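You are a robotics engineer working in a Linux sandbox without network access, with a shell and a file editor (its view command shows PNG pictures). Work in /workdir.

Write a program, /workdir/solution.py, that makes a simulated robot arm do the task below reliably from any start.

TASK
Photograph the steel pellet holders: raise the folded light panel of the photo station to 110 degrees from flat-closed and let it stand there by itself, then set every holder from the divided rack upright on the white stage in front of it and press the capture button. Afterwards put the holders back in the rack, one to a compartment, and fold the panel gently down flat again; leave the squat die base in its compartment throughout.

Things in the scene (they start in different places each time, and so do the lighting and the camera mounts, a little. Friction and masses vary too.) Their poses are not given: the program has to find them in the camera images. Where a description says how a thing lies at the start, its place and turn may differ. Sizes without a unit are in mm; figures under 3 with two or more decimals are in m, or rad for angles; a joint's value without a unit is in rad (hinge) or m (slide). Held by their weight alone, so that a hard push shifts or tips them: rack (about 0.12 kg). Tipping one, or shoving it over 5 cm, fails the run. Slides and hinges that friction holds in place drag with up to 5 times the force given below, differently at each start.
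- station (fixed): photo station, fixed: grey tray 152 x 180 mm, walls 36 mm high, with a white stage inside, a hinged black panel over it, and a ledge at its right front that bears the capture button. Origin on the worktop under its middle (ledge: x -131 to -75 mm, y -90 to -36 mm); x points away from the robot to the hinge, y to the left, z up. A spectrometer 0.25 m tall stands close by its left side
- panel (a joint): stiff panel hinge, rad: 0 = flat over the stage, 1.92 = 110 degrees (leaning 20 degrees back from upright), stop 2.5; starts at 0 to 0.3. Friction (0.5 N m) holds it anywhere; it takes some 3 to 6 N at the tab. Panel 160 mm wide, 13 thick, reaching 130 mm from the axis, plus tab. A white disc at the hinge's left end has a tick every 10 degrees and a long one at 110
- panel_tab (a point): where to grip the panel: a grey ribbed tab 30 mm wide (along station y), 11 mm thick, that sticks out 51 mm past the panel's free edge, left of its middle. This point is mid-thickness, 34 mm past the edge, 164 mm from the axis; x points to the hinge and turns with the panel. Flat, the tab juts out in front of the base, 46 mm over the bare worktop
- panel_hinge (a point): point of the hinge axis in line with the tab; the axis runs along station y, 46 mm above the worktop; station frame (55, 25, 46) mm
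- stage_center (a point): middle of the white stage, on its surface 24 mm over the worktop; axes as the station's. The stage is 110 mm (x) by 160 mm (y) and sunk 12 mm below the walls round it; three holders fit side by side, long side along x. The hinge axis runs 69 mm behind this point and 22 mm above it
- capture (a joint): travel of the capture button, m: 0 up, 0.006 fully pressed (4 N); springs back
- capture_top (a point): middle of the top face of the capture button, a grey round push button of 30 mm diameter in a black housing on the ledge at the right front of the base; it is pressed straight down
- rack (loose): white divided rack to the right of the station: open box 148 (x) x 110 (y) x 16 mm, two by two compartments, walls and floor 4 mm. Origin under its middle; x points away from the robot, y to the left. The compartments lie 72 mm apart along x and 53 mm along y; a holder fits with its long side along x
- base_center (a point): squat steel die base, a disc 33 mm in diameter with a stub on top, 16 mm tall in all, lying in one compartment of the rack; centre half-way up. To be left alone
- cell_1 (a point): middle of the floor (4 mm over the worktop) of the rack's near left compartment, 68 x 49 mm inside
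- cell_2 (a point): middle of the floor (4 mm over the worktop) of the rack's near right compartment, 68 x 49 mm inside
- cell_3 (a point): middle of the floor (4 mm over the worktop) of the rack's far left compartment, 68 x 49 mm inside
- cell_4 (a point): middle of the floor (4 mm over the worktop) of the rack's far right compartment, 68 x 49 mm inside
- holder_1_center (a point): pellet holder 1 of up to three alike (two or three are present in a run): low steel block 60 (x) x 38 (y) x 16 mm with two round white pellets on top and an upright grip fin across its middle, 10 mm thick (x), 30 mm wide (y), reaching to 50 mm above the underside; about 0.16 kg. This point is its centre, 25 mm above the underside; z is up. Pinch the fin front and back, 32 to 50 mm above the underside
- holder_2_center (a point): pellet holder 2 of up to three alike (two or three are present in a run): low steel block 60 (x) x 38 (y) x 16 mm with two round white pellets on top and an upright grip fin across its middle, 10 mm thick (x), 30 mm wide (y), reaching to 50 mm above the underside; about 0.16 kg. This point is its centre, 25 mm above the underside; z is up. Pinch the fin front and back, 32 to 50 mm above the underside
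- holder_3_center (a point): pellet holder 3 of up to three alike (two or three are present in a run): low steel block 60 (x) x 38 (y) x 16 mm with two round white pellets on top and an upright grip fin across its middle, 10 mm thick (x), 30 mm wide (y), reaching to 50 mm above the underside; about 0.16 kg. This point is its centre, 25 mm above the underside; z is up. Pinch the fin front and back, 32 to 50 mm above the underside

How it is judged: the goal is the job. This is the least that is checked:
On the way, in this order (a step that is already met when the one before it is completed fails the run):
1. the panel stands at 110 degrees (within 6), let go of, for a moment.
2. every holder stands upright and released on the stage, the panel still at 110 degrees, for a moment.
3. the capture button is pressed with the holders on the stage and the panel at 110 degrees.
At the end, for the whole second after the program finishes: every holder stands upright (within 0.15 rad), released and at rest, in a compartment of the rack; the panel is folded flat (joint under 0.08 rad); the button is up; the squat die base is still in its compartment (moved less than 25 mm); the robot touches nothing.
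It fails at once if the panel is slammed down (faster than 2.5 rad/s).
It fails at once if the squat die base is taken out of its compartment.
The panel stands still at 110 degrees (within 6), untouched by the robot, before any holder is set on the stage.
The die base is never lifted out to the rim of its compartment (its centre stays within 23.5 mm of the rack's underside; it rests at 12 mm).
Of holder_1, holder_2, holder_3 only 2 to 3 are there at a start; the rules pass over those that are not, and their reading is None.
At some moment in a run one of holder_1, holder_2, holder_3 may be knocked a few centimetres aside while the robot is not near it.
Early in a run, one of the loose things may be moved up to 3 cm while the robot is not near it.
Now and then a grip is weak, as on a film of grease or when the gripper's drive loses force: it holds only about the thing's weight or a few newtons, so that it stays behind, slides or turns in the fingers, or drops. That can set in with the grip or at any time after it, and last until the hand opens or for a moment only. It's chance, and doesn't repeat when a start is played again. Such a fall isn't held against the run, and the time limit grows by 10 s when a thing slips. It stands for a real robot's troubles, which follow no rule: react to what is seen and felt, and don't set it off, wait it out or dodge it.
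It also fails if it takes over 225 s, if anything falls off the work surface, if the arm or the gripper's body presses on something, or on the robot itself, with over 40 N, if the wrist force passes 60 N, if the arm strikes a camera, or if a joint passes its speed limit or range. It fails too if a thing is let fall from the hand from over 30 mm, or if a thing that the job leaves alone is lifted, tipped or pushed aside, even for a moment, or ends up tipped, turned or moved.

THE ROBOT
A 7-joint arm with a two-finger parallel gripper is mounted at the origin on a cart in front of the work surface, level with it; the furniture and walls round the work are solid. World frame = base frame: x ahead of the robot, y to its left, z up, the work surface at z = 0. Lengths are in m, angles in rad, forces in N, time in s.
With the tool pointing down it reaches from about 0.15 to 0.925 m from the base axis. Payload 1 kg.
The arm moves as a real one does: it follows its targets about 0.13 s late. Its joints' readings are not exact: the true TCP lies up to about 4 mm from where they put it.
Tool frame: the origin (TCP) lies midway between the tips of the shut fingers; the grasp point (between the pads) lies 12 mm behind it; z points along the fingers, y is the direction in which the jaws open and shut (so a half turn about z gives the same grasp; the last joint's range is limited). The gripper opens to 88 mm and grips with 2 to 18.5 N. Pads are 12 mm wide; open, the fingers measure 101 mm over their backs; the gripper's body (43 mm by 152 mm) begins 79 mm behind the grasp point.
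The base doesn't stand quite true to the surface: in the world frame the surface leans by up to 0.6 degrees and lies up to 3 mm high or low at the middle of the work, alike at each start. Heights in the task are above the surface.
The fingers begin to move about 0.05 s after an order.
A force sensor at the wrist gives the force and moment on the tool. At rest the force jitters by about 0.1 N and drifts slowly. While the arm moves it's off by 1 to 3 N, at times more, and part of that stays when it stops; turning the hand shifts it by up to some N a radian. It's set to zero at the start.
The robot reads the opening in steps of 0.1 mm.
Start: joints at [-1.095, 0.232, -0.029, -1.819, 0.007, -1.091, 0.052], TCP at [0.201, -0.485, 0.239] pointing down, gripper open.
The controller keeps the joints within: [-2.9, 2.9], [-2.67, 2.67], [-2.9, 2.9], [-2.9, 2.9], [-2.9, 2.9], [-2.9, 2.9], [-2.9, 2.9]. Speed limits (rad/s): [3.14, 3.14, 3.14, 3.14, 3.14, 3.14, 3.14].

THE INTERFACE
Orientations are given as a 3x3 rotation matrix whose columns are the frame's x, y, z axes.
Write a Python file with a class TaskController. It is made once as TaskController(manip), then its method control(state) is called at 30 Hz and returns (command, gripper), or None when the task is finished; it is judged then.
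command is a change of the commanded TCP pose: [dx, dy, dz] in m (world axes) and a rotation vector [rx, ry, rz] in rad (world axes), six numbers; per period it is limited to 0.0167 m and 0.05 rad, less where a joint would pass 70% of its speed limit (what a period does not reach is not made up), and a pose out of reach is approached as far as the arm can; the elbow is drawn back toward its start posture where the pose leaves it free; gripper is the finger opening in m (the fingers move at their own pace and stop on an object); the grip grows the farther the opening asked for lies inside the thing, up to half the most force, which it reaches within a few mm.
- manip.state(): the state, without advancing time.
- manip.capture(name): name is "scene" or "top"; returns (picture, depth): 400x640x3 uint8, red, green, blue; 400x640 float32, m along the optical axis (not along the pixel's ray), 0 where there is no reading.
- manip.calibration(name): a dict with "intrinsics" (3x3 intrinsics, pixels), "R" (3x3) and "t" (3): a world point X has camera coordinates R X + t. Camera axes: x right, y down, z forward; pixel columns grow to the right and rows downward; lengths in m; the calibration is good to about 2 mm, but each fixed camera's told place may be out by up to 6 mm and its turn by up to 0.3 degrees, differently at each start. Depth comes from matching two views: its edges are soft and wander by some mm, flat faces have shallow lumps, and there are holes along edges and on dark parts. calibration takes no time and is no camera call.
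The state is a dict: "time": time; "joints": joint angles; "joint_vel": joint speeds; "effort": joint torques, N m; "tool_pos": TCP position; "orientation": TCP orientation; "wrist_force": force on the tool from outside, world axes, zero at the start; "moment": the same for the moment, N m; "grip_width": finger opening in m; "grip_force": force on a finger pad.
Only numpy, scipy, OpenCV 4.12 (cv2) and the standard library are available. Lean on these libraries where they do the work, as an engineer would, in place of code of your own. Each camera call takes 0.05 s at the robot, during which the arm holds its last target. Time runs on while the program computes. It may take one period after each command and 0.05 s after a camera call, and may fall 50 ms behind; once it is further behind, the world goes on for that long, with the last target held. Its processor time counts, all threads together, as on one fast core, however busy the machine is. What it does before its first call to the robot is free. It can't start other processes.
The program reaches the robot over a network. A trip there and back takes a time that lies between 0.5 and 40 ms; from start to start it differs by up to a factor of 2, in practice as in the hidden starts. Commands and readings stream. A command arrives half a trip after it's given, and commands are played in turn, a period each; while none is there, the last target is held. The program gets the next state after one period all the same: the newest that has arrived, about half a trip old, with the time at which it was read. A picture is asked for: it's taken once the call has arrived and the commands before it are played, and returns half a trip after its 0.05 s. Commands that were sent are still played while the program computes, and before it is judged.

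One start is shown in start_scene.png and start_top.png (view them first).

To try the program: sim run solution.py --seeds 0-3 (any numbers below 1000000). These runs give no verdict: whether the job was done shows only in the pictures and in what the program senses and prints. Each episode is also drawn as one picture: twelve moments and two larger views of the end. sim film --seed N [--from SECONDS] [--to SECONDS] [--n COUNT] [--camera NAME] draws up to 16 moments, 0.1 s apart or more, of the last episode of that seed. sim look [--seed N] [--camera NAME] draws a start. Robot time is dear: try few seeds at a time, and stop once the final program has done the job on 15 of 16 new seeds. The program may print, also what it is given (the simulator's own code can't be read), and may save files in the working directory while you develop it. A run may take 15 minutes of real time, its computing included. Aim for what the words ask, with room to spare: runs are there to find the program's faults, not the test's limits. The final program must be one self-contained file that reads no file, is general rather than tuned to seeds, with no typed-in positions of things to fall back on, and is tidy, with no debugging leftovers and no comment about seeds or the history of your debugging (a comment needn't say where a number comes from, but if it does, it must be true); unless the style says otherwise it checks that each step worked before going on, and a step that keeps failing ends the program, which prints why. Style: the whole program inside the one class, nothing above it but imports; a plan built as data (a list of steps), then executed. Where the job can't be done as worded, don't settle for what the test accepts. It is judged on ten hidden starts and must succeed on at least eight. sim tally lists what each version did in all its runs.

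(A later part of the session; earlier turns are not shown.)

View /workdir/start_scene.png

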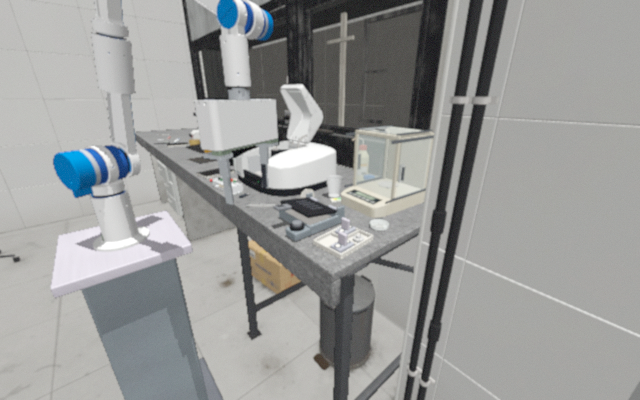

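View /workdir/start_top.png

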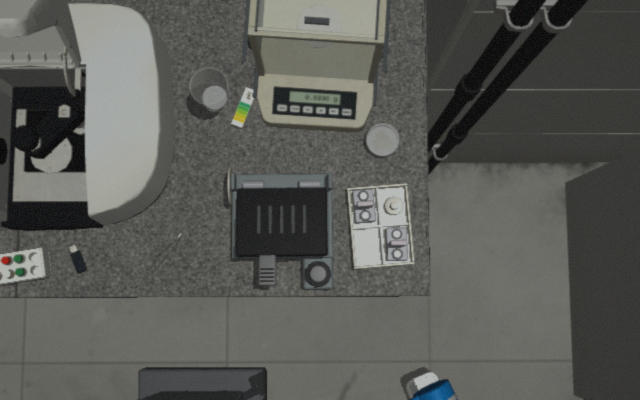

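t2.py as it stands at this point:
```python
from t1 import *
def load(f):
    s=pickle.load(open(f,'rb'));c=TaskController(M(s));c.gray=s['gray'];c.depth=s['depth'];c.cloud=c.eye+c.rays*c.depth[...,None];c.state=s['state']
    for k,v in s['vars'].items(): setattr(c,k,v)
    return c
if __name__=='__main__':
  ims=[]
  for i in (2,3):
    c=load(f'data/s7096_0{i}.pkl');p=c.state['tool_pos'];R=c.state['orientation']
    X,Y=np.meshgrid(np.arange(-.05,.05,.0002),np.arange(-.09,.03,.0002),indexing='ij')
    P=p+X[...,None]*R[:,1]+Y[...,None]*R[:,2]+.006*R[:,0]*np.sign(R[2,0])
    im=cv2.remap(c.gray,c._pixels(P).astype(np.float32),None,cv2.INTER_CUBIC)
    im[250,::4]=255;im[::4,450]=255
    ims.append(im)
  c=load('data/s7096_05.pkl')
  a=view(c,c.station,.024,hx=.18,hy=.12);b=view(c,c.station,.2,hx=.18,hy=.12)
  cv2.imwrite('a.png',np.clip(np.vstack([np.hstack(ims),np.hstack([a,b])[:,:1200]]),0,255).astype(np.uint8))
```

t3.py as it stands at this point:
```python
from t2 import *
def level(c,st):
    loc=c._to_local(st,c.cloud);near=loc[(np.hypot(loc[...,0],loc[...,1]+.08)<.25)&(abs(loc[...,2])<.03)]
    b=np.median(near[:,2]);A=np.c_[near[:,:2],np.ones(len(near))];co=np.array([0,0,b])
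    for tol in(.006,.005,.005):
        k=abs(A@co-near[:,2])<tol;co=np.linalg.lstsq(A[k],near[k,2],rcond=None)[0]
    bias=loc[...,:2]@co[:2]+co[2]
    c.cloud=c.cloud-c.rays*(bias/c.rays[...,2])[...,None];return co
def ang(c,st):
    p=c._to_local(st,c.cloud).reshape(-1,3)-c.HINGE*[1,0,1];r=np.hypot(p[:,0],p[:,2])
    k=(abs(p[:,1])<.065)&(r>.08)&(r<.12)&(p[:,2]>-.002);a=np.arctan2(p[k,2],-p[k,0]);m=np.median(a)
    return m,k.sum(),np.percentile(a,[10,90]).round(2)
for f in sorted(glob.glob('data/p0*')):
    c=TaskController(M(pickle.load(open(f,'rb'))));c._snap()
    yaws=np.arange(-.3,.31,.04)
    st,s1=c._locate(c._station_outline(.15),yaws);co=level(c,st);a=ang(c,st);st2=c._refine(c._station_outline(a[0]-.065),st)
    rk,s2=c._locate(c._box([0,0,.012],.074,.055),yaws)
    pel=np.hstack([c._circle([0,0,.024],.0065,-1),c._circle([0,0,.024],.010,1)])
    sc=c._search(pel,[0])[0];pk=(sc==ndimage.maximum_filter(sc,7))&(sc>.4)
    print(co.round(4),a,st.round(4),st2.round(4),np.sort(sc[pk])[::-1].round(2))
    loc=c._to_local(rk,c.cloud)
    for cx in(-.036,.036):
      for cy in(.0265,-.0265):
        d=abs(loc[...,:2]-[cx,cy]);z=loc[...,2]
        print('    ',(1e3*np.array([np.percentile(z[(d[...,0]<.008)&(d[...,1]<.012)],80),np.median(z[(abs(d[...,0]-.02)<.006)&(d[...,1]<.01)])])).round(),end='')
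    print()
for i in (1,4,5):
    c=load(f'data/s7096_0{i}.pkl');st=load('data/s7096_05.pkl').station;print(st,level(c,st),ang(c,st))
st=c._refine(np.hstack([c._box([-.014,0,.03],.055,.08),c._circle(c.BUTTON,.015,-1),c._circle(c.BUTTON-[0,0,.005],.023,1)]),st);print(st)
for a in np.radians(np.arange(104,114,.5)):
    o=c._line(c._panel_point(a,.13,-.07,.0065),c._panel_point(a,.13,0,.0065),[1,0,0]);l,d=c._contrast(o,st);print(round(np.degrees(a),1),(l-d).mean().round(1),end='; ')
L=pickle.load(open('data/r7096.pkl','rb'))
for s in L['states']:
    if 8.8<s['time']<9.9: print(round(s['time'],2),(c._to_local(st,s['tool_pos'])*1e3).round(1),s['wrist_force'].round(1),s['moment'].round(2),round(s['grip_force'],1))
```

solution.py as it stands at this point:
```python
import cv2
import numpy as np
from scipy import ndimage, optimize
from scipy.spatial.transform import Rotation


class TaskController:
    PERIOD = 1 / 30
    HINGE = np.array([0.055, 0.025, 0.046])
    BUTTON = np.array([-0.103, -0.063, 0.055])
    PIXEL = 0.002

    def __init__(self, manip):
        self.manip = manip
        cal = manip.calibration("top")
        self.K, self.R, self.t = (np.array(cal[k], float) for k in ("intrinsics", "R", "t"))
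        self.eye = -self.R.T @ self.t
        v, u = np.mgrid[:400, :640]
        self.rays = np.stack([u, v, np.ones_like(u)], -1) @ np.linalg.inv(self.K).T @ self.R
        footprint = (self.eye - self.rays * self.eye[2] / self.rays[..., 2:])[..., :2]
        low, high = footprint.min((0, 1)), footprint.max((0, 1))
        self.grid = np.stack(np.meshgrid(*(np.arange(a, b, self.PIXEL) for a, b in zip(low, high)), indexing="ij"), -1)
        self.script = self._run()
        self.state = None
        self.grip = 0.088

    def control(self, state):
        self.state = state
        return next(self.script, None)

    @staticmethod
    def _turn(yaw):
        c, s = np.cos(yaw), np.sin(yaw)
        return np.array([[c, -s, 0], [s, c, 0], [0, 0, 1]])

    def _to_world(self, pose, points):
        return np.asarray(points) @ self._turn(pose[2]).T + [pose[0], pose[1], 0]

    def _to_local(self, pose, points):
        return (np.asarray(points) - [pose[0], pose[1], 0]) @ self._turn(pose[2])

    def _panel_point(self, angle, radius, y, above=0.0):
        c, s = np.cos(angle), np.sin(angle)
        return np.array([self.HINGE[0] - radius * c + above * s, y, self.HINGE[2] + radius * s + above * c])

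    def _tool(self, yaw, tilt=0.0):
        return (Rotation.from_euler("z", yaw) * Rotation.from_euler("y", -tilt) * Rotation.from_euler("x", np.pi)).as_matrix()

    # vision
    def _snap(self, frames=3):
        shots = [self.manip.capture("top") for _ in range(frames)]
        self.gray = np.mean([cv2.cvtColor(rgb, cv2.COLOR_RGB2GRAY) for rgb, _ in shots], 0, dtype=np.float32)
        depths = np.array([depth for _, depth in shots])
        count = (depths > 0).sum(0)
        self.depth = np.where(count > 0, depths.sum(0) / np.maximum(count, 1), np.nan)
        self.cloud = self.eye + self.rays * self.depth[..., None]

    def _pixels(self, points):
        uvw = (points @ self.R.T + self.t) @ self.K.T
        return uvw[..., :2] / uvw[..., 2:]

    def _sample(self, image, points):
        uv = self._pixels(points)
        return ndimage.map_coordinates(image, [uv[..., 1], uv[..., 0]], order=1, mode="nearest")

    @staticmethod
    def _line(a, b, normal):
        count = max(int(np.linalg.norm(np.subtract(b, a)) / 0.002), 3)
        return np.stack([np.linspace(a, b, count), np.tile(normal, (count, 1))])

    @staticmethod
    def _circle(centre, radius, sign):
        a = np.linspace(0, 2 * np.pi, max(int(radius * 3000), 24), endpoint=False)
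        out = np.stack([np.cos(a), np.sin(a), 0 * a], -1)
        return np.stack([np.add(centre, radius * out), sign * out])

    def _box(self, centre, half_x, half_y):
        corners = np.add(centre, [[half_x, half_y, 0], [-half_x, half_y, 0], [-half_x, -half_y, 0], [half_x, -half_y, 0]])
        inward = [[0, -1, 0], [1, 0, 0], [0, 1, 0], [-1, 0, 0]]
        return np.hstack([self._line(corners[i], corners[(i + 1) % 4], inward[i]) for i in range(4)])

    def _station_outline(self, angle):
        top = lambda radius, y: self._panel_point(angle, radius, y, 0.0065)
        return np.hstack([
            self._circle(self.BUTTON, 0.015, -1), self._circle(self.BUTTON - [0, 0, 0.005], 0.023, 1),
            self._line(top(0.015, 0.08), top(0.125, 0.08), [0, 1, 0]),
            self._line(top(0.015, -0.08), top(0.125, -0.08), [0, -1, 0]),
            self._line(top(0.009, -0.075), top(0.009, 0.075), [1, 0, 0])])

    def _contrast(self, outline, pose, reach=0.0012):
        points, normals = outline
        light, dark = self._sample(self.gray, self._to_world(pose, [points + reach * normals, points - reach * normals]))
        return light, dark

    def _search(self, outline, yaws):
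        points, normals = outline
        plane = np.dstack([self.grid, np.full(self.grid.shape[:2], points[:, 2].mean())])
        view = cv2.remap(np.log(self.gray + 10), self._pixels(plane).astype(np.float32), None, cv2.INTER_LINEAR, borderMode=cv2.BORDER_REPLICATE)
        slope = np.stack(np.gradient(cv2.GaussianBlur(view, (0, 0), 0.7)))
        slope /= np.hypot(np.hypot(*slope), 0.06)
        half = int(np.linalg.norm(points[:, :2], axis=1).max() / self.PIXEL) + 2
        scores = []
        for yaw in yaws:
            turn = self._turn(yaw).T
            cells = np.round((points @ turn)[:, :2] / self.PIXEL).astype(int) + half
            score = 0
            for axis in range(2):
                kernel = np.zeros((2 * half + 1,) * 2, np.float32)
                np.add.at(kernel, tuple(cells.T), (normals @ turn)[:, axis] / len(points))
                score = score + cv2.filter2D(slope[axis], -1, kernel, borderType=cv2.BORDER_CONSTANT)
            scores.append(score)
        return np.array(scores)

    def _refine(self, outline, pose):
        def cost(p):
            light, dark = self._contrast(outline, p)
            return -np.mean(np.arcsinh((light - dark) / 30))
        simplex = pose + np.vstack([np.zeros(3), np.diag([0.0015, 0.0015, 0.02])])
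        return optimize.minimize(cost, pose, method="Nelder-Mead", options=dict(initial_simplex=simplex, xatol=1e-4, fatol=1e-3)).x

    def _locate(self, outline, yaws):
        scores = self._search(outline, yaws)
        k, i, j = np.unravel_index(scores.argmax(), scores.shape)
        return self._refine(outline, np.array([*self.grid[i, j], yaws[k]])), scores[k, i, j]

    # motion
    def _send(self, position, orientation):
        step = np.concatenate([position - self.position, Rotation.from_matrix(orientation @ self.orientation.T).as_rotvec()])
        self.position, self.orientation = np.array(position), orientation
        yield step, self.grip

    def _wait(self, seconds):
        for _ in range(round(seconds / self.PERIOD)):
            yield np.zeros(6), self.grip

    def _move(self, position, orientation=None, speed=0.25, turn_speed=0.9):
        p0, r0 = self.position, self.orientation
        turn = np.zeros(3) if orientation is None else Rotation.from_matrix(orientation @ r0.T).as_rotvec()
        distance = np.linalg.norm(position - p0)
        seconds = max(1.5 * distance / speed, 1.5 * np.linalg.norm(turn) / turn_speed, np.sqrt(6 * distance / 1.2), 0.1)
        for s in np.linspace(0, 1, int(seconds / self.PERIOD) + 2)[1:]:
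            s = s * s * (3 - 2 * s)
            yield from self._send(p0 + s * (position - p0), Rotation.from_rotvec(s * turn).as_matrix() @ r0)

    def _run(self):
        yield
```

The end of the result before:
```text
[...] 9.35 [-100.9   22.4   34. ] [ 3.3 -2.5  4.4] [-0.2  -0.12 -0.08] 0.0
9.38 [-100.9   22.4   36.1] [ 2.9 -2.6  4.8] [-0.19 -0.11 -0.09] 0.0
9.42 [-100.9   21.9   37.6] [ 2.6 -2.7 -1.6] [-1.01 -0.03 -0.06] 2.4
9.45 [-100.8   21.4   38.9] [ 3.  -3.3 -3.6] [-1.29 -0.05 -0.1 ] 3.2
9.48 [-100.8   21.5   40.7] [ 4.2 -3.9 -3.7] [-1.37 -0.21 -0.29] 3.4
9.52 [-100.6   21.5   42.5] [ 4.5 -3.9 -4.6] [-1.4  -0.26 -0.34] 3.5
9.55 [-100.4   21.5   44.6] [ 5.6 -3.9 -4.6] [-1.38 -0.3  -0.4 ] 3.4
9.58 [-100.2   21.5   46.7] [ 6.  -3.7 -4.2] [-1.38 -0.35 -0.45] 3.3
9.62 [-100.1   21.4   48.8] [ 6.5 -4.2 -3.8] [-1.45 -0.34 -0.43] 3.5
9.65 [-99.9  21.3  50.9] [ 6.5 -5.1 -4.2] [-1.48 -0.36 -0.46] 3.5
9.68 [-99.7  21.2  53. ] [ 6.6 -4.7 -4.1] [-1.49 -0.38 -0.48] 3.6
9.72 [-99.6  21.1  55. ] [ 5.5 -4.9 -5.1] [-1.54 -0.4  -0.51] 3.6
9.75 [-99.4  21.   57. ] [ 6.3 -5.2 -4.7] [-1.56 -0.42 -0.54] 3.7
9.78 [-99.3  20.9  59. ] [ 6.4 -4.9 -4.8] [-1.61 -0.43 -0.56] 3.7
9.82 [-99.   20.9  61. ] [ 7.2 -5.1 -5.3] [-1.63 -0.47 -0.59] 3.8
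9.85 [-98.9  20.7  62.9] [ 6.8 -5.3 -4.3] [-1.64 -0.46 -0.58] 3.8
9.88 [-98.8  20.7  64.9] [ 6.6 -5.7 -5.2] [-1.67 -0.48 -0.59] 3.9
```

```bash
cd /workdir; cat > solution.py <<'E'
import itertools

import cv2
import numpy as np
from scipy import ndimage, optimize
from scipy.spatial.transform import Rotation


class TaskController:
    """Photographs the pellet holders: raise the panel, stage the holders, press capture, tidy up.

    Positions are kept in the world frame as the top camera sees it, with heights over the worktop;
    `offset` takes the arm's own TCP reading into that frame. A pose is (x, y, yaw).
    Motions are generators that yield one command per period. A RuntimeError ends one try of a step.
    """

    PERIOD = 1 / 30
    DEADLINE = 215.0
    PIXEL = 0.002                                  # cell size of the coarse image search

    # Station frame.
    HINGE = np.array([0.055, 0.025, 0.046])
    BUTTON = np.array([-0.103, -0.063, 0.052])
    STAGE = np.array([-0.014, 0.0, 0.024])
    STAGE_SIZE = np.array([0.110, 0.160])
    STAGE_SLOTS = [(-0.026, 0.051), (-0.026, 0.0), (-0.026, -0.051)]
    LOOKOUT = np.array([-0.26, -0.13, 0.14])       # where the hand is out of the camera's way
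    PANEL_OPEN = np.radians(110)
    PANEL_HALF_THICKNESS = 0.0065

    # Rack frame.
    CELLS = [(0.036, -0.0265), (-0.036, -0.0265), (0.036, 0.0265), (-0.036, 0.0265)]
    CELL_SIZE = np.array([0.068, 0.049])
    RACK_FLOOR = 0.004

    # Holder frame.
    HOLDER_SIZE = np.array([0.060, 0.038])
    FIN_SIZE = np.array([0.010, 0.030])
    FIN_TOP = 0.050
    PELLET_TOP = 0.020
    PELLET_SPACING = 0.036
    PINCH = 0.028                                  # height of the fingertips when gripping the fin

    JAWS_OPEN = 0.032
    TRAVEL_HEIGHT = 0.105                          # the empty fingers clear every fin at this height
    CARRY_CLEARANCE = 0.022                        # enough for a holder that has slid down the pads
    FORCE_LIMIT = 40.0

    def __init__(self, manip):
        self.manip = manip
        calibration = manip.calibration("top")
        self.K, self.R, self.t = (np.array(calibration[key], float) for key in ("intrinsics", "R", "t"))
        self.eye = -self.R.T @ self.t
        rows, columns = np.mgrid[:400, :640]
        self.rays = np.stack([columns, rows, np.ones_like(rows)], -1) @ np.linalg.inv(self.K).T @ self.R
        footprint = (self.eye - self.rays * self.eye[2] / self.rays[..., 2:]).reshape(-1, 3)[:, :2]
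        axes = [np.arange(low, high, self.PIXEL) for low, high in zip(footprint.min(0), footprint.max(0))]
        self.grid = np.stack(np.meshgrid(*axes, indexing="ij"), -1)

        self.gray = self.cloud = None              # the newest picture
        self.station = self.rack = self.panel = None
        self.holders = []                          # each a dict of pose and height of the underside
        self.home_cells = []
        self.state = self.position = self.orientation = None
        self.grip = self.JAWS_OPEN
        self.offset = np.zeros(3)
        self.surveyed = self.hand_located = self.stage_felt = self.pressed = False
        self.script = self._execute(self._plan())

    def control(self, state):
        self.state = state
        return next(self.script, None)

    # ------------------------------------------------------------------ plan

    def _plan(self):
        """A step's action is repeated until `done` holds; the earlier steps in `keep` must stay done."""
        return [
            dict(name="survey", action=self._survey, done=lambda: self.surveyed, tries=3, keep=[]),
            dict(name="locate hand", action=self._locate_hand, done=lambda: self.hand_located, tries=3, keep=[]),
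            dict(name="raise panel", action=self._raise_panel, done=self._panel_is_open, tries=5, keep=[]),
            dict(name="feel stage", action=self._feel_stage, done=lambda: self.stage_felt, tries=3, keep=[]),
            dict(name="stage holders", action=self._stage_one, done=self._all_staged, tries=9, keep=["raise panel"]),
            dict(name="press capture", action=self._press_capture, done=lambda: self.pressed, tries=3,
                 keep=["raise panel", "stage holders"]),
            dict(name="rack holders", action=self._rack_one, done=self._all_racked, tries=9, keep=[]),
            dict(name="fold panel", action=self._fold_panel, done=self._panel_is_flat, tries=3, keep=["rack holders"]),
        ]

    def _execute(self, plan):
        self._resync()
        steps = {step["name"]: step for step in plan}
        for goal in plan:
            needed = [steps[name] for name in goal["keep"]] + [goal]
            while step := next((step for step in needed if not step["done"]()), None):
                if step["tries"] == 0 or self.state["time"] > self.DEADLINE:
                    reason = step.get("trouble", "its result was not seen") if step["tries"] == 0 else "out of time"
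                    print(f"Giving up at '{step['name']}': {reason}")
                    return
                step["tries"] -= 1
                for action in (step["action"], self._recover):
                    try:
                        yield from action()
                        break
                    except RuntimeError as trouble:
                        step["trouble"] = str(trouble)
                        print(f"{self.state['time']:.1f} s, {step['name']}: {trouble}")
        print("Job done.")

    def _recover(self):
        if self.hand_located:
            yield from self._look()

    # ------------------------------------------------------------------ checks

    def _panel_is_open(self):
        return abs(self.panel - self.PANEL_OPEN) < np.radians(3)

    def _panel_is_flat(self):
        return self.panel < 0.05

    def _is_inside(self, pose, frame, centre, size):
        """Whether a holder's footprint lies within a rectangle of the given frame."""
        corners = [(x, y, 0) for x, y in self.HOLDER_SIZE / 2 * list(itertools.product((-1, 1), repeat=2))]
        local = self._to_local(frame, self._to_world(pose, corners))[:, :2]
        return bool(np.all(np.abs(local - centre) < size / 2 + 0.0025))

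    def _on_stage(self, holder):
        return holder["support"] == "stage"

    def _cell_of(self, pose):
        return next((cell for cell in self.CELLS if self._is_inside(pose, self.rack, cell, self.CELL_SIZE)), None)

    def _all_staged(self):
        return sum(holder["support"] == "stage" for holder in self.holders) == len(self.home_cells)

    def _all_racked(self):
        return sum(holder["support"] == "rack" for holder in self.holders) == len(self.home_cells)

    # ------------------------------------------------------------------ steps

    def _survey(self):
        """Find the station and the rack, and note which compartments the holders come from."""
        yield from self._wait(0.1)
        self._snap()
        self.station = self._locate("station", self._closed_station_outline(0.15))
        self._observe()
        self.station = self._refine(self._closed_station_outline(self.panel), self.station)
        self.home_cells = [cell for cell in self.CELLS if self._fin_height(self._pose_in(self.rack, cell)) > 0.033]
        self._require(len(self.home_cells) in (2, 3), "the rack does not show two or three holders")
        self.surveyed = True

    def _locate_hand(self):
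        """Show the fingertips against the black panel to learn the offset between camera and arm."""
        self.grip = self.JAWS_OPEN
        yield from self._move(self._to_world(self.station, [-0.010, 0.055, 0.125]), self._hook_orientation())
        yield from self._wait(0.5)
        self._snap()
        outline = self._finger_outline()
        guesses = [np.array([*(self._tcp()[:2] + shift), 0.0])
                   for shift in itertools.product(np.arange(-0.018, 0.0181, 0.0015), repeat=2)]
        seen = self._refine(outline, max(guesses, key=lambda pose: self._edge_score(outline, pose)))
        self._require(self._edge_score(outline, seen) > 0.5, "the fingers are not seen over the panel")
        self._shift_frame([*(seen[:2] - self._tcp()[:2]), 0.0])
        self.hand_located = True

    def _raise_panel(self):
        self.grip = 0.0
        if self.panel < 0.95:
            yield from self._hook_panel(1.15)
        side = np.sign(self.PANEL_OPEN - self.panel)
        yield from self._push_panel(self.PANEL_OPEN)
        yield from self._move(self.position - side * 0.012 * self._turn(self.station[2])[:, 0])
        if side < 0:
            yield from self._rise(self.HINGE[2] + 0.2)
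        yield from self._look()

    def _feel_stage(self):
        """Fit the station to the uncovered stage, and touch it to learn the arm's error in height."""
        self.station = self._refine(self._open_station_outline(), self.station)
        self.grip = 0.0
        spot = self._to_world(self.station, self.STAGE + [-0.02, -0.03, 0])
        yield from self._move([*spot[:2], self.TRAVEL_HEIGHT], self._pinch_orientation(self.station[2]))
        touched = yield from self._descend(spot[2] + 0.004, spot[2] - 0.010, force=3.0)
        self._require(touched is not None and touched < spot[2] + 0.010, "the stage is not at the expected height")
        self._shift_frame([0.0, 0.0, spot[2] - touched])
        self.stage_felt = True
        yield from self._look()

    def _stage_one(self):
        slots = [self._pose_in(self.station, slot) for slot in self.STAGE_SLOTS]
        yield from self._transfer(*self._choose_move("stage", slots, leftmost_first=True), self.STAGE[2])

    def _rack_one(self):
        slots = [self._pose_in(self.rack, cell) for cell in self.home_cells]
        yield from self._transfer(*self._choose_move("rack", slots, leftmost_first=False), self.RACK_FLOOR)

    def _press_capture(self):
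        self.grip = 0.0
        top = self._to_world(self.station, self.BUTTON)
        yield from self._move([*top[:2], self.TRAVEL_HEIGHT], self._pinch_orientation(self.station[2]))
        bottom = yield from self._descend(top[2], top[2] - 0.014, force=7.0, dwell=0.5)
        self._require(bottom is not None and bottom < top[2] - 0.003, "the button did not go down to its stop")
        yield from self._look()
        self._require(self._panel_is_open() and self._all_staged(), "the scene changed while the button was pressed")
        self.pressed = True

    def _fold_panel(self):
        self._require(all(holder["support"] == "rack" for holder in self.holders), "a holder is in the way")
        self.grip = 0.0
        yield from self._push_panel(0.0, stop_short=0.06)
        flat = self.HINGE[2] + self.PANEL_HALF_THICKNESS
        yield from self._descend(flat + 0.01, flat - 0.012, force=7.0)
        yield from self._look()

    # ------------------------------------------------------------------ panel
    # The hinge can drag harder than a friction grip holds, so the shut fingers bear on the tab's faces.

    def _hook_panel(self, goal):
        """Reach under the tab from the right with the hand aslant and lift it part of the way."""
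        def arc(angle):
            point = self._panel_point(angle, 0.161 - 0.012 * np.sin(angle), self.HINGE[1] + 0.003, -0.022)
            return self._to_world(self.station, point)

        start = self.panel - 0.04
        beside = arc(start) - 0.04 * self._hook_orientation()[:, 2] * np.sqrt(2)
        yield from self._move([*beside[:2], max(beside[2] + 0.03, 0.135)], self._hook_orientation())
        yield from self._move(beside, speed=0.15, force=10.0)
        yield from self._move(arc(start), speed=0.08, force=10.0)
        lifted = yield from self._sweep(arc, start, goal, finish_speed=0.3)
        yield from self._move(self.position - 0.06 * self._turn(self.station[2])[:, 0], force=np.inf)
        self._require(lifted, "the panel does not lift")
        self.panel = goal

    def _push_panel(self, goal, stop_short=0.0):
        """Swing the panel with the upright hand: from in front of the tab to open, from behind to close."""
        opening = goal > self.panel

        def arc(angle):
            closing_gap = 0.0055 + 0.006 * np.sin(angle) + 0.016 * max(-np.cos(angle), 0.0)
            point = self._panel_point(angle, 0.165, self.HINGE[1], -0.011 if opening else closing_gap)
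            return self._to_world(self.station, point)

        start = self.panel - 0.25 if opening else self.panel + 0.09
        upright = self._tool(self.station[2])
        if not opening:
            over = max(arc(start)[2] + 0.045, self.TRAVEL_HEIGHT)
            yield from self._move([*self.position[:2], over])
            yield from self._move([*arc(start)[:2], over], upright)
        yield from self._move(arc(start), upright, speed=0.2 if opening else 0.06)
        swung = yield from self._sweep(arc, start, goal + stop_short, finish_speed=0.08)
        self._require(swung, "the panel does not swing")

    def _sweep(self, arc, angle, goal, finish_speed):
        """Follow an arc about the hinge until the hand itself, which yields under load, is at the goal."""
        side, speed = np.sign(goal - angle), 0.0
        while side * (angle - goal) < 0.2 and np.linalg.norm(self.state["wrist_force"]) < self.FORCE_LIMIT:
            tangent = (arc(angle + 0.01) - arc(angle)) / 0.01
            reached = angle + (self._tcp() - arc(angle)) @ tangent / (tangent @ tangent)
            remaining = side * (goal - reached)
            if remaining < 0.15 * speed:
                yield from self._wait(0.15)
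                return True
            speed = min(np.clip(2.0 * remaining, finish_speed, 0.5), speed + 0.04)
            angle += side * speed * self.PERIOD
            yield from self._send(arc(angle))
        yield from self._move(arc(angle - side * 0.2), force=np.inf)
        return False

    # ------------------------------------------------------------------ holders

    def _choose_move(self, support, slots, leftmost_first):
        """The next holder and a free slot for it, in an order that avoids carrying over other holders."""
        order = sorted(self.holders, key=lambda holder: holder["pose"][1], reverse=leftmost_first)
        order.sort(key=lambda holder: (holder["support"] == support, holder["support"] is not None))
        self._require(any(holder["support"] != support for holder in order), "a holder is not seen upright")
        for holder, slot in itertools.product(order, slots):
            in_place = holder["support"] == support and np.linalg.norm(holder["pose"][:2] - slot[:2]) < 0.006
            blocked = any(self._overlap(slot, self.HOLDER_SIZE + 0.008, other["pose"], self.HOLDER_SIZE)
                          for other in self.holders if other is not holder)
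            settled = holder["support"] == support and any(
                np.linalg.norm(holder["pose"][:2] - other[:2]) < 0.006 for other in slots)
            if not (in_place or blocked or settled):
                return holder, slot
        raise RuntimeError(f"no free place on the {support}")

    def _transfer(self, holder, slot, floor):
        height = self._carry_height(holder, slot) + self.PINCH
        yield from self._pick(holder)
        try:
            yield from self._carry(slot, height)
            yield from self._set_down(floor)
        except RuntimeError:
            if self._holding():
                yield from self._carry(holder["pose"], height)
                yield from self._set_down(holder["height"], anywhere=True)
            raise
        yield from self._look()

    def _carry_height(self, holder, slot):
        """Height of the underside that clears the station's walls, the button and any fin on the way."""
        obstacles = [(other["pose"], self.FIN_SIZE, other["height"] + self.FIN_TOP)
                     for other in self.holders if other is not holder]
        obstacles.append((self._pose_in(self.station, self.BUTTON), np.array([0.04, 0.04]), self.BUTTON[2]))
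        path = np.linspace(holder["pose"], slot, 25)
        tops = [top for pose, size, top in obstacles
                if any(self._overlap(point, self.HOLDER_SIZE + 0.014, pose, size) for point in path)]
        return max(tops + [0.036, holder["height"]]) + self.CARRY_CLEARANCE

    def _pick(self, holder):
        pose, pinch = holder["pose"], holder["height"] + self.PINCH
        # At the back of the stage the hand leans away so that its body misses the raised panel.
        depth = self._to_local(self.station, [*pose[:2], 0])[0] if holder["support"] == "stage" else 0.0
        lean = Rotation.from_rotvec(-np.clip(8 * depth, 0, 0.1) * self._turn(self.station[2])[:, 1]).as_matrix()
        self.grip = self.JAWS_OPEN
        yield from self._move([*pose[:2], self.TRAVEL_HEIGHT], lean @ self._pinch_orientation(pose[2]))
        touched = yield from self._descend(pinch - 0.008, pinch, force=5.0)
        self._require(touched is None or touched < pinch + 0.008, "the fingers met something above the holder")
        yield from self._jaws(0.0)
        self._require(self._holding(), "the fin is not between the fingers")

    def _carry(self, pose, height):
        yield from self._move([*self.position[:2], height], speed=0.12, watch=self._check_hold)
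        yield from self._wait(0.15)
        yield from self._move([*pose[:2], height], self._pinch_orientation(pose[2]), force=12.0, watch=self._check_hold)

    def _set_down(self, floor, anywhere=False):
        """Lower the holder until it bears, then let go. It may bear early if it has slid down the pads."""
        pinch = floor + self.PINCH
        touched = yield from self._descend(pinch, pinch - 0.007, force=3.5)
        self._require(anywhere or touched is None or touched < pinch + 0.025, "the place is taken")
        yield from self._jaws(self.JAWS_OPEN)

    def _holding(self):
        return self.grip == 0.0 and 0.006 < self.state["grip_width"] < 0.016

    def _check_hold(self):
        self._require(self._holding(), "the holder slipped out of the fingers")

    # ------------------------------------------------------------------ seeing

    def _look(self):
        """Take the hand out of the way and look at everything afresh."""
        yield from self._rise(self.TRAVEL_HEIGHT)
        lookout = self._to_world(self.station, self.LOOKOUT)
        yield from self._move([*lookout[:2], max(lookout[2], self.position[2])], speed=0.35)
        yield from self._wait(0.2)
        self._snap()
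        self._observe()
        yield from self._wait(0.1)
        self._resync()

    def _snap(self, frames=3):
        shots = [self.manip.capture("top") for _ in range(frames)]
        self.gray = np.mean([cv2.cvtColor(rgb, cv2.COLOR_RGB2GRAY) for rgb, _ in shots], 0, dtype=np.float32)
        depths = np.array([depth for _, depth in shots])
        count = (depths > 0).sum(0)
        depth = np.where(count > 0, depths.sum(0) / np.maximum(count, 1), np.nan)
        self.cloud = self.eye + self.rays * depth[..., None]

    def _observe(self):
        self._level_cloud()
        self.panel = self._panel_angle()
        self.rack = self._locate("rack", self._box([0, 0, 0.012], 0.148, 0.110))
        self.holders = self._find_holders()

    def _level_cloud(self):
        """Slide the depth points along their rays so that the worktop lies at height zero."""
        local = self._to_local(self.station, self.cloud)
        near = local[(np.hypot(local[..., 0], local[..., 1]) < 0.3) & (np.abs(local[..., 2]) < 0.03)][::5]
        design = np.c_[near[:, :2], np.ones(len(near))]
        plane = np.array([0.0, 0.0, np.median(near[:, 2])])
        for _ in range(3):
            flat = np.abs(design @ plane - near[:, 2]) < 0.005
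            plane = np.linalg.lstsq(design[flat], near[flat, 2], rcond=None)[0]
        self.cloud = self.cloud - self.rays * ((local[..., :2] @ plane[:2] + plane[2]) / self.rays[..., 2])[..., None]

    def _panel_angle(self):
        x, y, z = (self._to_local(self.station, self.cloud) - self.HINGE * [1, 0, 1]).reshape(-1, 3).T
        radius, angle = np.hypot(x, z), np.arctan2(z, -x)
        on_panel = (np.abs(y) < 0.065) & (np.abs(radius - 0.1) < 0.02) & (angle > -0.02) & (angle < 2.6)
        self._require(on_panel.sum() > 100, "the panel is not seen")
        angles = angle[on_panel]
        counts, edges = np.histogram(angles, np.arange(-0.1, 2.7, 0.1))
        face = np.median(angles[np.abs(angles - edges[counts.argmax()] - 0.05) < 0.15])
        eye = self._to_local(self.station, self.eye) - self.HINGE
        top_side_seen = face < np.arctan2(eye[2], -eye[0])
        return face + (-1 if top_side_seen else 1) * self.PANEL_HALF_THICKNESS / 0.1

    def _find_holders(self):
        """A holder is a pair of ringed white pellets with a fin standing between them."""
        scores = self._search(self._pellet_outline([0.0], 0.034), [0.0])[0]
        near = np.linalg.norm(self.grid - (self.station[:2] + self.rack[:2]) / 2, axis=-1) < 0.26
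        peaks = near & (scores == ndimage.maximum_filter(scores, 7)) & (scores > 0.33)
        pairs = [(a, b) for a, b in itertools.combinations(self.grid[peaks], 2)
                 if abs(np.linalg.norm(a - b) - self.PELLET_SPACING) < 0.005]
        found = []
        for a, b in pairs:
            yaw = (np.arctan2(*(b - a)[::-1]) + 1.2) % np.pi - 1.2
            pose = np.array([*(a + b) / 2, yaw])
            pellets = np.mean([self._heights(np.array([*centre, yaw]), (0.012, 0.016), 50) for centre in (a, b)])
            if not self._fin_height(pose) > pellets + 0.014:
                continue
            holder = self._fit_holder(pose, max(pellets - self.PELLET_TOP + 0.002, 0.0))
            if holder["score"] > 0.6:
                found.append(holder)
        holders = []
        for holder in sorted(found, key=lambda holder: -holder["score"]):
            if all(np.linalg.norm(holder["pose"][:2] - other["pose"][:2]) > 0.028 for other in holders):
                holders.append(holder)
        return holders

    def _fit_holder(self, pose, height):
        """Refine a holder's pose and tell whether it stands flat on the stage, in a compartment, or neither."""
        def fit(underside):
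            outline = self._pellet_outline([-self.PELLET_SPACING / 2, self.PELLET_SPACING / 2], underside + self.PELLET_TOP)
            fitted = self._refine(outline, pose)
            score = min(self._edge_score(half, fitted) for half in np.split(outline, 2, axis=1))
            return dict(pose=fitted, height=underside, score=score, support=None)

        holder = fit(height)
        if abs(height - self.STAGE[2]) < 0.006 and self._is_inside(holder["pose"], self.station, self.STAGE[:2], self.STAGE_SIZE):
            return dict(fit(self.STAGE[2]), support="stage")
        if abs(height - self.RACK_FLOOR) < 0.006 and self._cell_of(holder["pose"]):
            return dict(fit(self.RACK_FLOOR), support="rack")
        return holder

    def _heights(self, pose, size, percentile):
        """A percentile of the heights seen within a rectangle about a pose."""
        column, row = self._pixels(np.array([*pose[:2], 0.03])).astype(int)
        local = self._to_local(pose, self.cloud[max(row - 20, 0):row + 20, max(column - 20, 0):column + 20])
        inside = np.all(np.abs(local[..., :2]) < np.divide(size, 2), axis=-1)
        return np.percentile(local[inside, 2], percentile) if inside.any() else np.nan

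    def _fin_height(self, pose):
        return self._heights(pose, (0.018, 0.024), 85)

    # An outline is a 2 x N x 3 array: points on visible edges, and normals that point to the lighter side.

    @staticmethod
    def _line(start, end, normal):
        count = max(int(np.linalg.norm(np.subtract(end, start)) / 0.002), 8)
        return np.stack([np.linspace(start, end, count), np.tile(normal, (count, 1))])

    @staticmethod
    def _circle(centre, radius, light_inside):
        angles = np.linspace(0, 2 * np.pi, max(int(radius * 3000), 24), endpoint=False)
        outward = np.stack([np.cos(angles), np.sin(angles), np.zeros_like(angles)], -1)
        return np.stack([np.add(centre, radius * outward), -outward if light_inside else outward])

    def _box(self, centre, length, width):
        corners = np.add(centre, np.array([[1, 1, 0], [-1, 1, 0], [-1, -1, 0], [1, -1, 0]]) * [length / 2, width / 2, 0])
        inward = [[0, -1, 0], [1, 0, 0], [0, 1, 0], [-1, 0, 0]]
        return np.hstack([self._line(corners[i], corners[(i + 1) % 4], inward[i]) for i in range(4)])

    def _button_outline(self):
        return np.hstack([self._circle(self.BUTTON, 0.015, True), self._circle(self.BUTTON - [0, 0, 0.006], 0.023, False)])

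    def _closed_station_outline(self, angle):
        def top(radius, y):
            return self._panel_point(angle, radius, y, self.PANEL_HALF_THICKNESS)

        return np.hstack([self._button_outline(),
                          self._line(top(0.015, 0.08), top(0.125, 0.08), [0, 1, 0]),
                          self._line(top(0.015, -0.08), top(0.125, -0.08), [0, -1, 0]),
                          self._line(top(0.008, -0.075), top(0.008, 0.075), [1, 0, 0])])

    def _open_station_outline(self):
        return np.hstack([self._button_outline(), self._box(self.STAGE + [0, 0, 0.006], *self.STAGE_SIZE)])

    def _pellet_outline(self, places, height):
        return np.hstack([self._circle([x, 0, height], radius, light_inside)
                          for x in places for radius, light_inside in ((0.0065, True), (0.010, False))])

    def _finger_outline(self):
        """The light fingers' upper edges, in world axes about the point under the TCP."""
        axes = self.state["orientation"]
        up, gap = 0.006 * np.sign(axes[2, 0]), self.state["grip_width"] / 2
        lines = []
        for side in (-1, 1):
            inner, outer, root = side * (gap + 0.0023), side * (gap + 0.007), side * (gap + 0.0095)
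            lines += [self._line([up, inner, -0.004], [up, inner, -0.05], [0, side, 0]),
                      self._line([up, outer, -0.004], [up, root, -0.05], [0, -side, 0]),
                      self._line([up, inner + side * 0.001, 0], [up, outer - side * 0.001, 0], [0, 0, -1.5])]
        outline = np.hstack(lines) @ axes.T
        outline[0, :, 2] += self._tcp()[2]
        return outline

    def _pixels(self, points):
        projected = (points @ self.R.T + self.t) @ self.K.T
        return projected[..., :2] / projected[..., 2:]

    def _edge_score(self, outline, pose):
        points, normals = outline
        pixels = self._pixels(self._to_world(pose, [points + 0.0012 * normals, points - 0.0012 * normals]))
        light, dark = ndimage.map_coordinates(self.gray, [pixels[..., 1], pixels[..., 0]], order=1, mode="nearest")
        return np.mean(np.arcsinh(4 * (light - dark) / (light.mean() + 10)))

    def _refine(self, outline, pose):
        options = dict(initial_simplex=pose + np.vstack([np.zeros(3), np.diag([0.0015, 0.0015, 0.02])]), xatol=2e-4, fatol=1e-3)
        return optimize.minimize(lambda p: -self._edge_score(outline, p), pose, method="Nelder-Mead", options=options).x

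    def _search(self, outline, yaws):
        """How well the picture's edge directions match the outline, for each yaw and each grid place."""
        points, normals = outline
        plane = np.dstack([self.grid, np.full(self.grid.shape[:2], points[:, 2].mean())])
        view = cv2.remap(np.log(self.gray + 10), self._pixels(plane).astype(np.float32), None, cv2.INTER_LINEAR,
                         borderMode=cv2.BORDER_REPLICATE)
        slopes = np.stack(np.gradient(cv2.GaussianBlur(view, (0, 0), 0.7)))
        slopes /= np.hypot(np.hypot(*slopes), 0.09)
        half = int(np.linalg.norm(points[:, :2], axis=1).max() / self.PIXEL) + 2
        scores = np.zeros((len(yaws), *view.shape), np.float32)
        for score, yaw in zip(scores, yaws):
            places, directions = (outline @ self._turn(yaw).T)[..., :2]
            cells = tuple(np.round(places / self.PIXEL).astype(int).T + half)
            for slope, weights in zip(slopes, directions.T):
                kernel = np.zeros((2 * half + 1, 2 * half + 1), np.float32)
                np.add.at(kernel, cells, weights / len(points))
                score += cv2.filter2D(slope, -1, kernel, borderType=cv2.BORDER_CONSTANT)
        return scores

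    def _locate(self, name, outline):
        yaws = np.arange(-0.4, 0.41, 0.04)
        scores = self._search(outline, yaws)
        self._require(scores.max() > 0.5, f"the {name} is not seen")
        k, i, j = np.unravel_index(scores.argmax(), scores.shape)
        return self._refine(outline, np.array([*self.grid[i, j], yaws[k]]))

    # ------------------------------------------------------------------ moving

    def _tcp(self):
        return self.state["tool_pos"] + self.offset

    def _resync(self):
        """Take the resting arm's pose as the commanded one."""
        self.position, self.orientation = self._tcp(), self.state["orientation"]

    def _shift_frame(self, shift):
        self.offset = self.offset + shift
        self.position = self.position + shift

    def _send(self, position, orientation=None):
        orientation = self.orientation if orientation is None else orientation
        turn = Rotation.from_matrix(orientation @ self.orientation.T).as_rotvec()
        command = np.concatenate([position - self.position, turn])
        self.position, self.orientation = np.array(position), orientation
        yield command, self.grip

    def _wait(self, seconds):
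        for _ in range(round(seconds / self.PERIOD)):
            yield from self._send(self.position)

    def _move(self, position, orientation=None, speed=0.28, force=25.0, watch=None):
        """Move smoothly along a line; back off and raise if the wrist force changes by more than `force`."""
        start, start_orientation, tare = self.position, self.orientation, self.state["wrist_force"]
        travel = np.asarray(position) - start
        turn = np.zeros(3) if orientation is None else Rotation.from_matrix(orientation @ start_orientation.T).as_rotvec()
        distance = np.linalg.norm(travel)
        seconds = max(1.5 * distance / speed, 1.2 * np.linalg.norm(turn), np.sqrt(5 * distance))
        for phase in np.linspace(0, 1, int(seconds / self.PERIOD) + 2)[1:]:
            share = phase * phase * (3 - 2 * phase)
            yield from self._send(start + share * travel, Rotation.from_rotvec(share * turn).as_matrix() @ start_orientation)
            if watch:
                watch()
            if np.linalg.norm(self.state["wrist_force"] - tare) > force:
                yield from self._yield_to(self._tcp() - 0.005 * travel / max(distance, 1e-6))
                raise RuntimeError("the hand bumped into something")

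    def _yield_to(self, position):
        """Pull the command back at once, which cuts short a push that the lagging arm has yet to make."""
        steps = int(np.linalg.norm(position - self.position) / 0.008) + 1
        for point in np.linspace(self.position, position, steps + 1)[1:]:
            yield from self._send(point)

    def _rise(self, height):
        if self.position[2] < height:
            yield from self._move([*self.position[:2], height], speed=0.2, force=self.FORCE_LIMIT)

    def _descend(self, expected, lowest, force, dwell=0.0):
        """Go down, slowing toward the expected height. Returns the height of contact, or None without one."""
        yield from self._wait(0.25)
        tare, speed = self.state["wrist_force"][2], 0.0
        spare = round(0.2 / self.PERIOD)           # periods for the arm to catch up at the bottom
        while spare:
            if self.state["wrist_force"][2] - tare > force:
                contact = self._tcp()[2]
                yield from self._wait(dwell)
                yield from self._yield_to(np.array([*self.position[:2], contact]))
                return contact
            speed = min(np.clip(2.0 * (self.position[2] - expected), 0.012, 0.08), speed + 0.015)
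            spare -= self.position[2] <= lowest
            yield from self._send(np.array([*self.position[:2], max(self.position[2] - speed * self.PERIOD, lowest)]))
        return None

    def _jaws(self, opening):
        """Order an opening and wait until the fingers have stopped."""
        self.grip = opening
        yield from self._wait(0.2)
        for _ in range(15):
            before = self.state["grip_width"]
            yield from self._wait(0.1)
            if abs(self.state["grip_width"] - before) < 0.0003:
                return

    # ------------------------------------------------------------------ geometry

    @staticmethod
    def _require(condition, trouble):
        if not condition:
            raise RuntimeError(trouble)

    @staticmethod
    def _turn(yaw):
        c, s = np.cos(yaw), np.sin(yaw)
        return np.array([[c, -s, 0], [s, c, 0], [0, 0, 1]])

    def _to_world(self, pose, points):
        return np.asarray(points) @ self._turn(pose[2]).T + [pose[0], pose[1], 0]

    def _to_local(self, pose, points):
        return (np.asarray(points) - [pose[0], pose[1], 0]) @ self._turn(pose[2])

    def _pose_in(self, frame, place):
        return np.array([*self._to_world(frame, [place[0], place[1], 0])[:2], frame[2]])

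    @staticmethod
    def _overlap(pose_a, size_a, pose_b, size_b):
        boxes = [(tuple(1000 * pose[:2]), tuple(1000 * size), np.degrees(pose[2]))
                 for pose, size in ((pose_a, size_a), (pose_b, size_b))]
        return cv2.rotatedRectangleIntersection(*boxes)[0] != cv2.INTERSECT_NONE

    def _panel_point(self, angle, radius, y, above):
        """Station coordinates of a point `radius` from the hinge and `above` the panel's mid-plane."""
        c, s = np.cos(angle), np.sin(angle)
        return np.array([self.HINGE[0] - radius * c + above * s, y, self.HINGE[2] + radius * s + above * c])

    @staticmethod
    def _tool(yaw, tilt=0.0):
        return Rotation.from_euler("ZYX", [yaw, tilt, np.pi]).as_matrix()

    def _pinch_orientation(self, yaw):
        """Pointing down, with the jaws along a holder's long side."""
        return self._tool(yaw - np.pi / 2)

    def _hook_orientation(self):
        """Pointing down and to the left; a forward tilt would take the wrist through its singularity."""
        return self._tool(self.station[2] - np.pi / 2, np.pi / 4)
E
cat > t4.py <<'E'
from t2 import *
np.set_printoptions(precision=4,suppress=True)
for f in sorted(glob.glob('data/p0*')):
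    c=TaskController(M(pickle.load(open(f,'rb'))));c.state=c.manip.d['st'];c._resync();t=time.process_time()
    list(c._survey());print(c.station,c.rack,round(c.panel,3),c.home_cells,time.process_time()-t)
    for h in c.holders: print('    ',h['pose'],h['support'],round(h['score'],2), round(np.mean([c._heights(c._pose_in(h['pose'],(x,0)),(.012,.016),50) for x in(-.018,.018)]),4),round(c._fin_height(h['pose']),4))
    sc=c._search(c._pellet_outline([0.0], 0.034), [0.0])[0];print(np.sort(sc[(sc==ndimage.maximum_filter(sc,7))&(sc>.3)])[::-1].round(2))
import itertools
c=load('data/s7096_02.pkl');o=c._finger_outline()
g=[np.array([*(c._tcp()[:2]+s),0.]) for s in itertools.product(np.arange(-.018,.0181,.0015),repeat=2)]
seen=c._refine(o,max(g,key=lambda p:c._edge_score(o,p)));print(seen-[*c._tcp()[:2],0],c._edge_score(o,seen),c._hook_orientation(),c.state['orientation'])
c=load('data/s7096_05.pkl');c._observe();print(np.degrees(c.panel),c.holders)
L=pickle.load(open('data/r7096.pkl','rb'))
print([(round(s['tool_pos'][2]*1e3,1),round(s['wrist_force'][2],1)) for s in L['states'] if 42.5<s['time']<44.7][::2])
E
python3 t4.py | sed 's/np.float64//g'
```

```text
[ 0.5529 -0.1921 -0.0652] [ 0.4923 -0.3828  0.0431] 0.2 [(0.036, -0.0265), (0.036, 0.0265)] 0.7092217170000001
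     [ 0.5288 -0.4073  0.0281] rack 0.96 0.0198 0.049
     [ 0.5274 -0.3534  0.0633] rack 0.93 0.02 0.0491
[0.76 0.69 0.68 0.63 0.4  0.39 0.39 0.38 0.37 0.36 0.36 0.36 0.35 0.35
 0.35 0.35 0.34 0.34 0.34 0.34 0.34 0.34 0.34 0.33 0.33 0.33 0.33 0.33
 0.33 0.33 0.33 0.32 0.32 0.32 0.32 0.32 0.32 0.32 0.32 0.32 0.32 0.32
 0.32 0.31 0.31 0.31 0.31 0.31 0.31 0.31 0.31 0.3  0.3  0.3  0.3  0.3
 0.3 ]
[ 0.52   -0.2899 -0.0445] [ 0.4781 -0.4686 -0.0319] 0.242 [(0.036, -0.0265), (-0.036, -0.0265), (0.036, 0.0265)] 0.6779162890000001
     [ 0.5118 -0.4943 -0.0217] rack 1.07 0.0226 0.051
     [ 0.4383 -0.4925 -0.08  ] rack 1.03 0.0202 0.0487
     [ 0.5154 -0.4408  0.0075] rack 1.01 0.0207 0.0482
[0.8  0.78 0.77 0.75 0.75 0.72 0.41 0.4  0.39 0.38 0.37 0.36 0.36 0.35
 0.35 0.35 0.35 0.35 0.35 0.34 0.33 0.33 0.33 0.33 0.33 0.33 0.32 0.32
 0.32 0.32 0.32 0.32 0.31 0.31 0.31 0.31 0.3  0.3  0.3  0.3  0.3  0.3 ]
[ 0.5212 -0.1878 -0.0548] [ 0.5116 -0.3739  0.0762] 0.075 [(0.036, -0.0265), (0.036, 0.0265), (-0.036, 0.0265)] 0.698792831
     [ 0.4762 -0.3489  0.1296] rack 0.92 0.0214 0.0508
     [ 0.5461 -0.3971  0.0563] rack 0.89 0.02 0.0488
     [ 0.5457 -0.3434  0.0361] rack 0.88 0.0211 0.0498
[0.79 0.76 0.66 0.64 0.61 0.51 0.43 0.4  0.4  0.39 0.39 0.37 0.37 0.36
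 0.36 0.35 0.35 0.35 0.35 0.35 0.34 0.34 0.34 0.34 0.34 0.34 0.33 0.33
 0.33 0.33 0.33 0.33 0.33 0.33 0.32 0.32 0.32 0.31 0.31 0.31 0.31 0.3
 0.3  0.3  0.3  0.3 ]
[ 0.5469 -0.2113 -0.0284] [ 0.4786 -0.4058  0.0191] 0.113 [(0.036, -0.0265), (0.036, 0.0265)] 0.6437387019999998
     [ 0.5115 -0.3775  0.0802] rack 1.02 0.0209 0.0493
     [ 0.5147 -0.4294 -0.0032] rack 0.98 0.0207 0.0494
[0.83 0.82 0.74 0.66 0.42 0.39 0.38 0.38 0.37 0.37 0.37 0.36 0.36 0.35
 0.35 0.34 0.34 0.34 0.33 0.33 0.33 0.33 0.32 0.32 0.32 0.32 0.32 0.32
 0.32 0.31 0.31 0.31 0.31 0.31 0.31 0.31 0.3  0.3  0.3  0.3 ]
[ 0.5243 -0.1937 -0.0963] [ 0.4961 -0.3829 -0.0734] 0.235 [(0.036, -0.0265), (0.036, 0.0265)] 0.6903748260000002
     [ 0.5332 -0.359  -0.1364] rack 1.0 0.0193 0.0498
     [ 0.531  -0.4123 -0.0183] rack 0.98 0.02 0.0475
[0.84 0.79 0.78 0.74 0.41 0.41 0.39 0.38 0.38 0.37 0.37 0.37 0.36 0.36
 0.36 0.36 0.36 0.35 0.35 0.34 0.34 0.34 0.33 0.33 0.33 0.33 0.33 0.33
 0.33 0.33 0.33 0.32 0.32 0.32 0.32 0.32 0.32 0.32 0.32 0.31 0.31 0.31
 0.31 0.31 0.31 0.31 0.31 0.3  0.3  0.3  0.3 ]
[ 0.5332 -0.2499  0.011 ] [ 0.4838 -0.4375 -0.0633] 0.138 [(0.036, -0.0265), (-0.036, -0.0265)] 0.6672458140000002
     [ 0.445  -0.4617 -0.043 ] rack 0.95 0.0197 0.0487
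     [ 0.5172 -0.4646 -0.0101] rack 0.94 0.0196 0.0485
[0.85 0.82 0.72 0.69 0.44 0.42 0.39 0.38 0.38 0.37 0.36 0.36 0.36 0.36
 0.36 0.35 0.35 0.35 0.35 0.34 0.34 0.34 0.34 0.34 0.33 0.33 0.33 0.33
 0.33 0.32 0.32 0.32 0.32 0.32 0.32 0.32 0.31 0.31 0.31 0.31 0.31 0.3
 0.3  0.3  0.3  0.3  0.3  0.3 ]
[0.0019 0.0008 0.0022] 1.4315372 [[-0.0238 -0.9994  0.0238]
 [-0.7067  0.0337  0.7067]
 [-0.7071  0.     -0.7071]] [[-0.023  -0.9995  0.0238]
 [-0.7077  0.033   0.7058]
 [-0.7062 -0.0006 -0.708 ]]
108.86409397124264 [{'pose': array([ 0.5115, -0.3775,  0.0795]), 'height': 0.004, 'score': np.float32(1.0234835), 'support': 'rack'}, {'pose': array([ 0.5147, -0.4294, -0.0032]), 'height': 0.004, 'score': np.float32(0.97309166), 'support': 'rack'}]
[((75.0), (0.0)), ((74.1), (0.2)), ((73.0), (0.2)), ((72.0), (0.3)), ((70.9), (0.3)), ((69.9), (-0.1)), ((69.0), (0.0)), ((68.0), (0.5)), ((66.9), (0.4)), ((66.0), (0.2)), ((65.0), (0.1)), ((64.0), (0.2)), ((63.0), (0.7)), ((62.0), (0.1)), ((61.0), (-0.1)), ((60.0), (0.3)), ((59.0), (-0.1)), ((58.0), (0.3)), ((57.0), (0.4)), ((56.0), (0.7)), ((55.0), (0.4)), ((54.0), (0.1)), ((53.0), (0.3)), ((52.0), (0.1)), ((51.1), (1.6)), ((50.2), (2.1)), ((49.2), (2.1)), ((48.2), (2.5)), ((47.2), (3.0)), ((46.3), (3.6)), ((45.5), (10.8)), ((45.4), (14.8)), ((45.4), (17.0))]
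```

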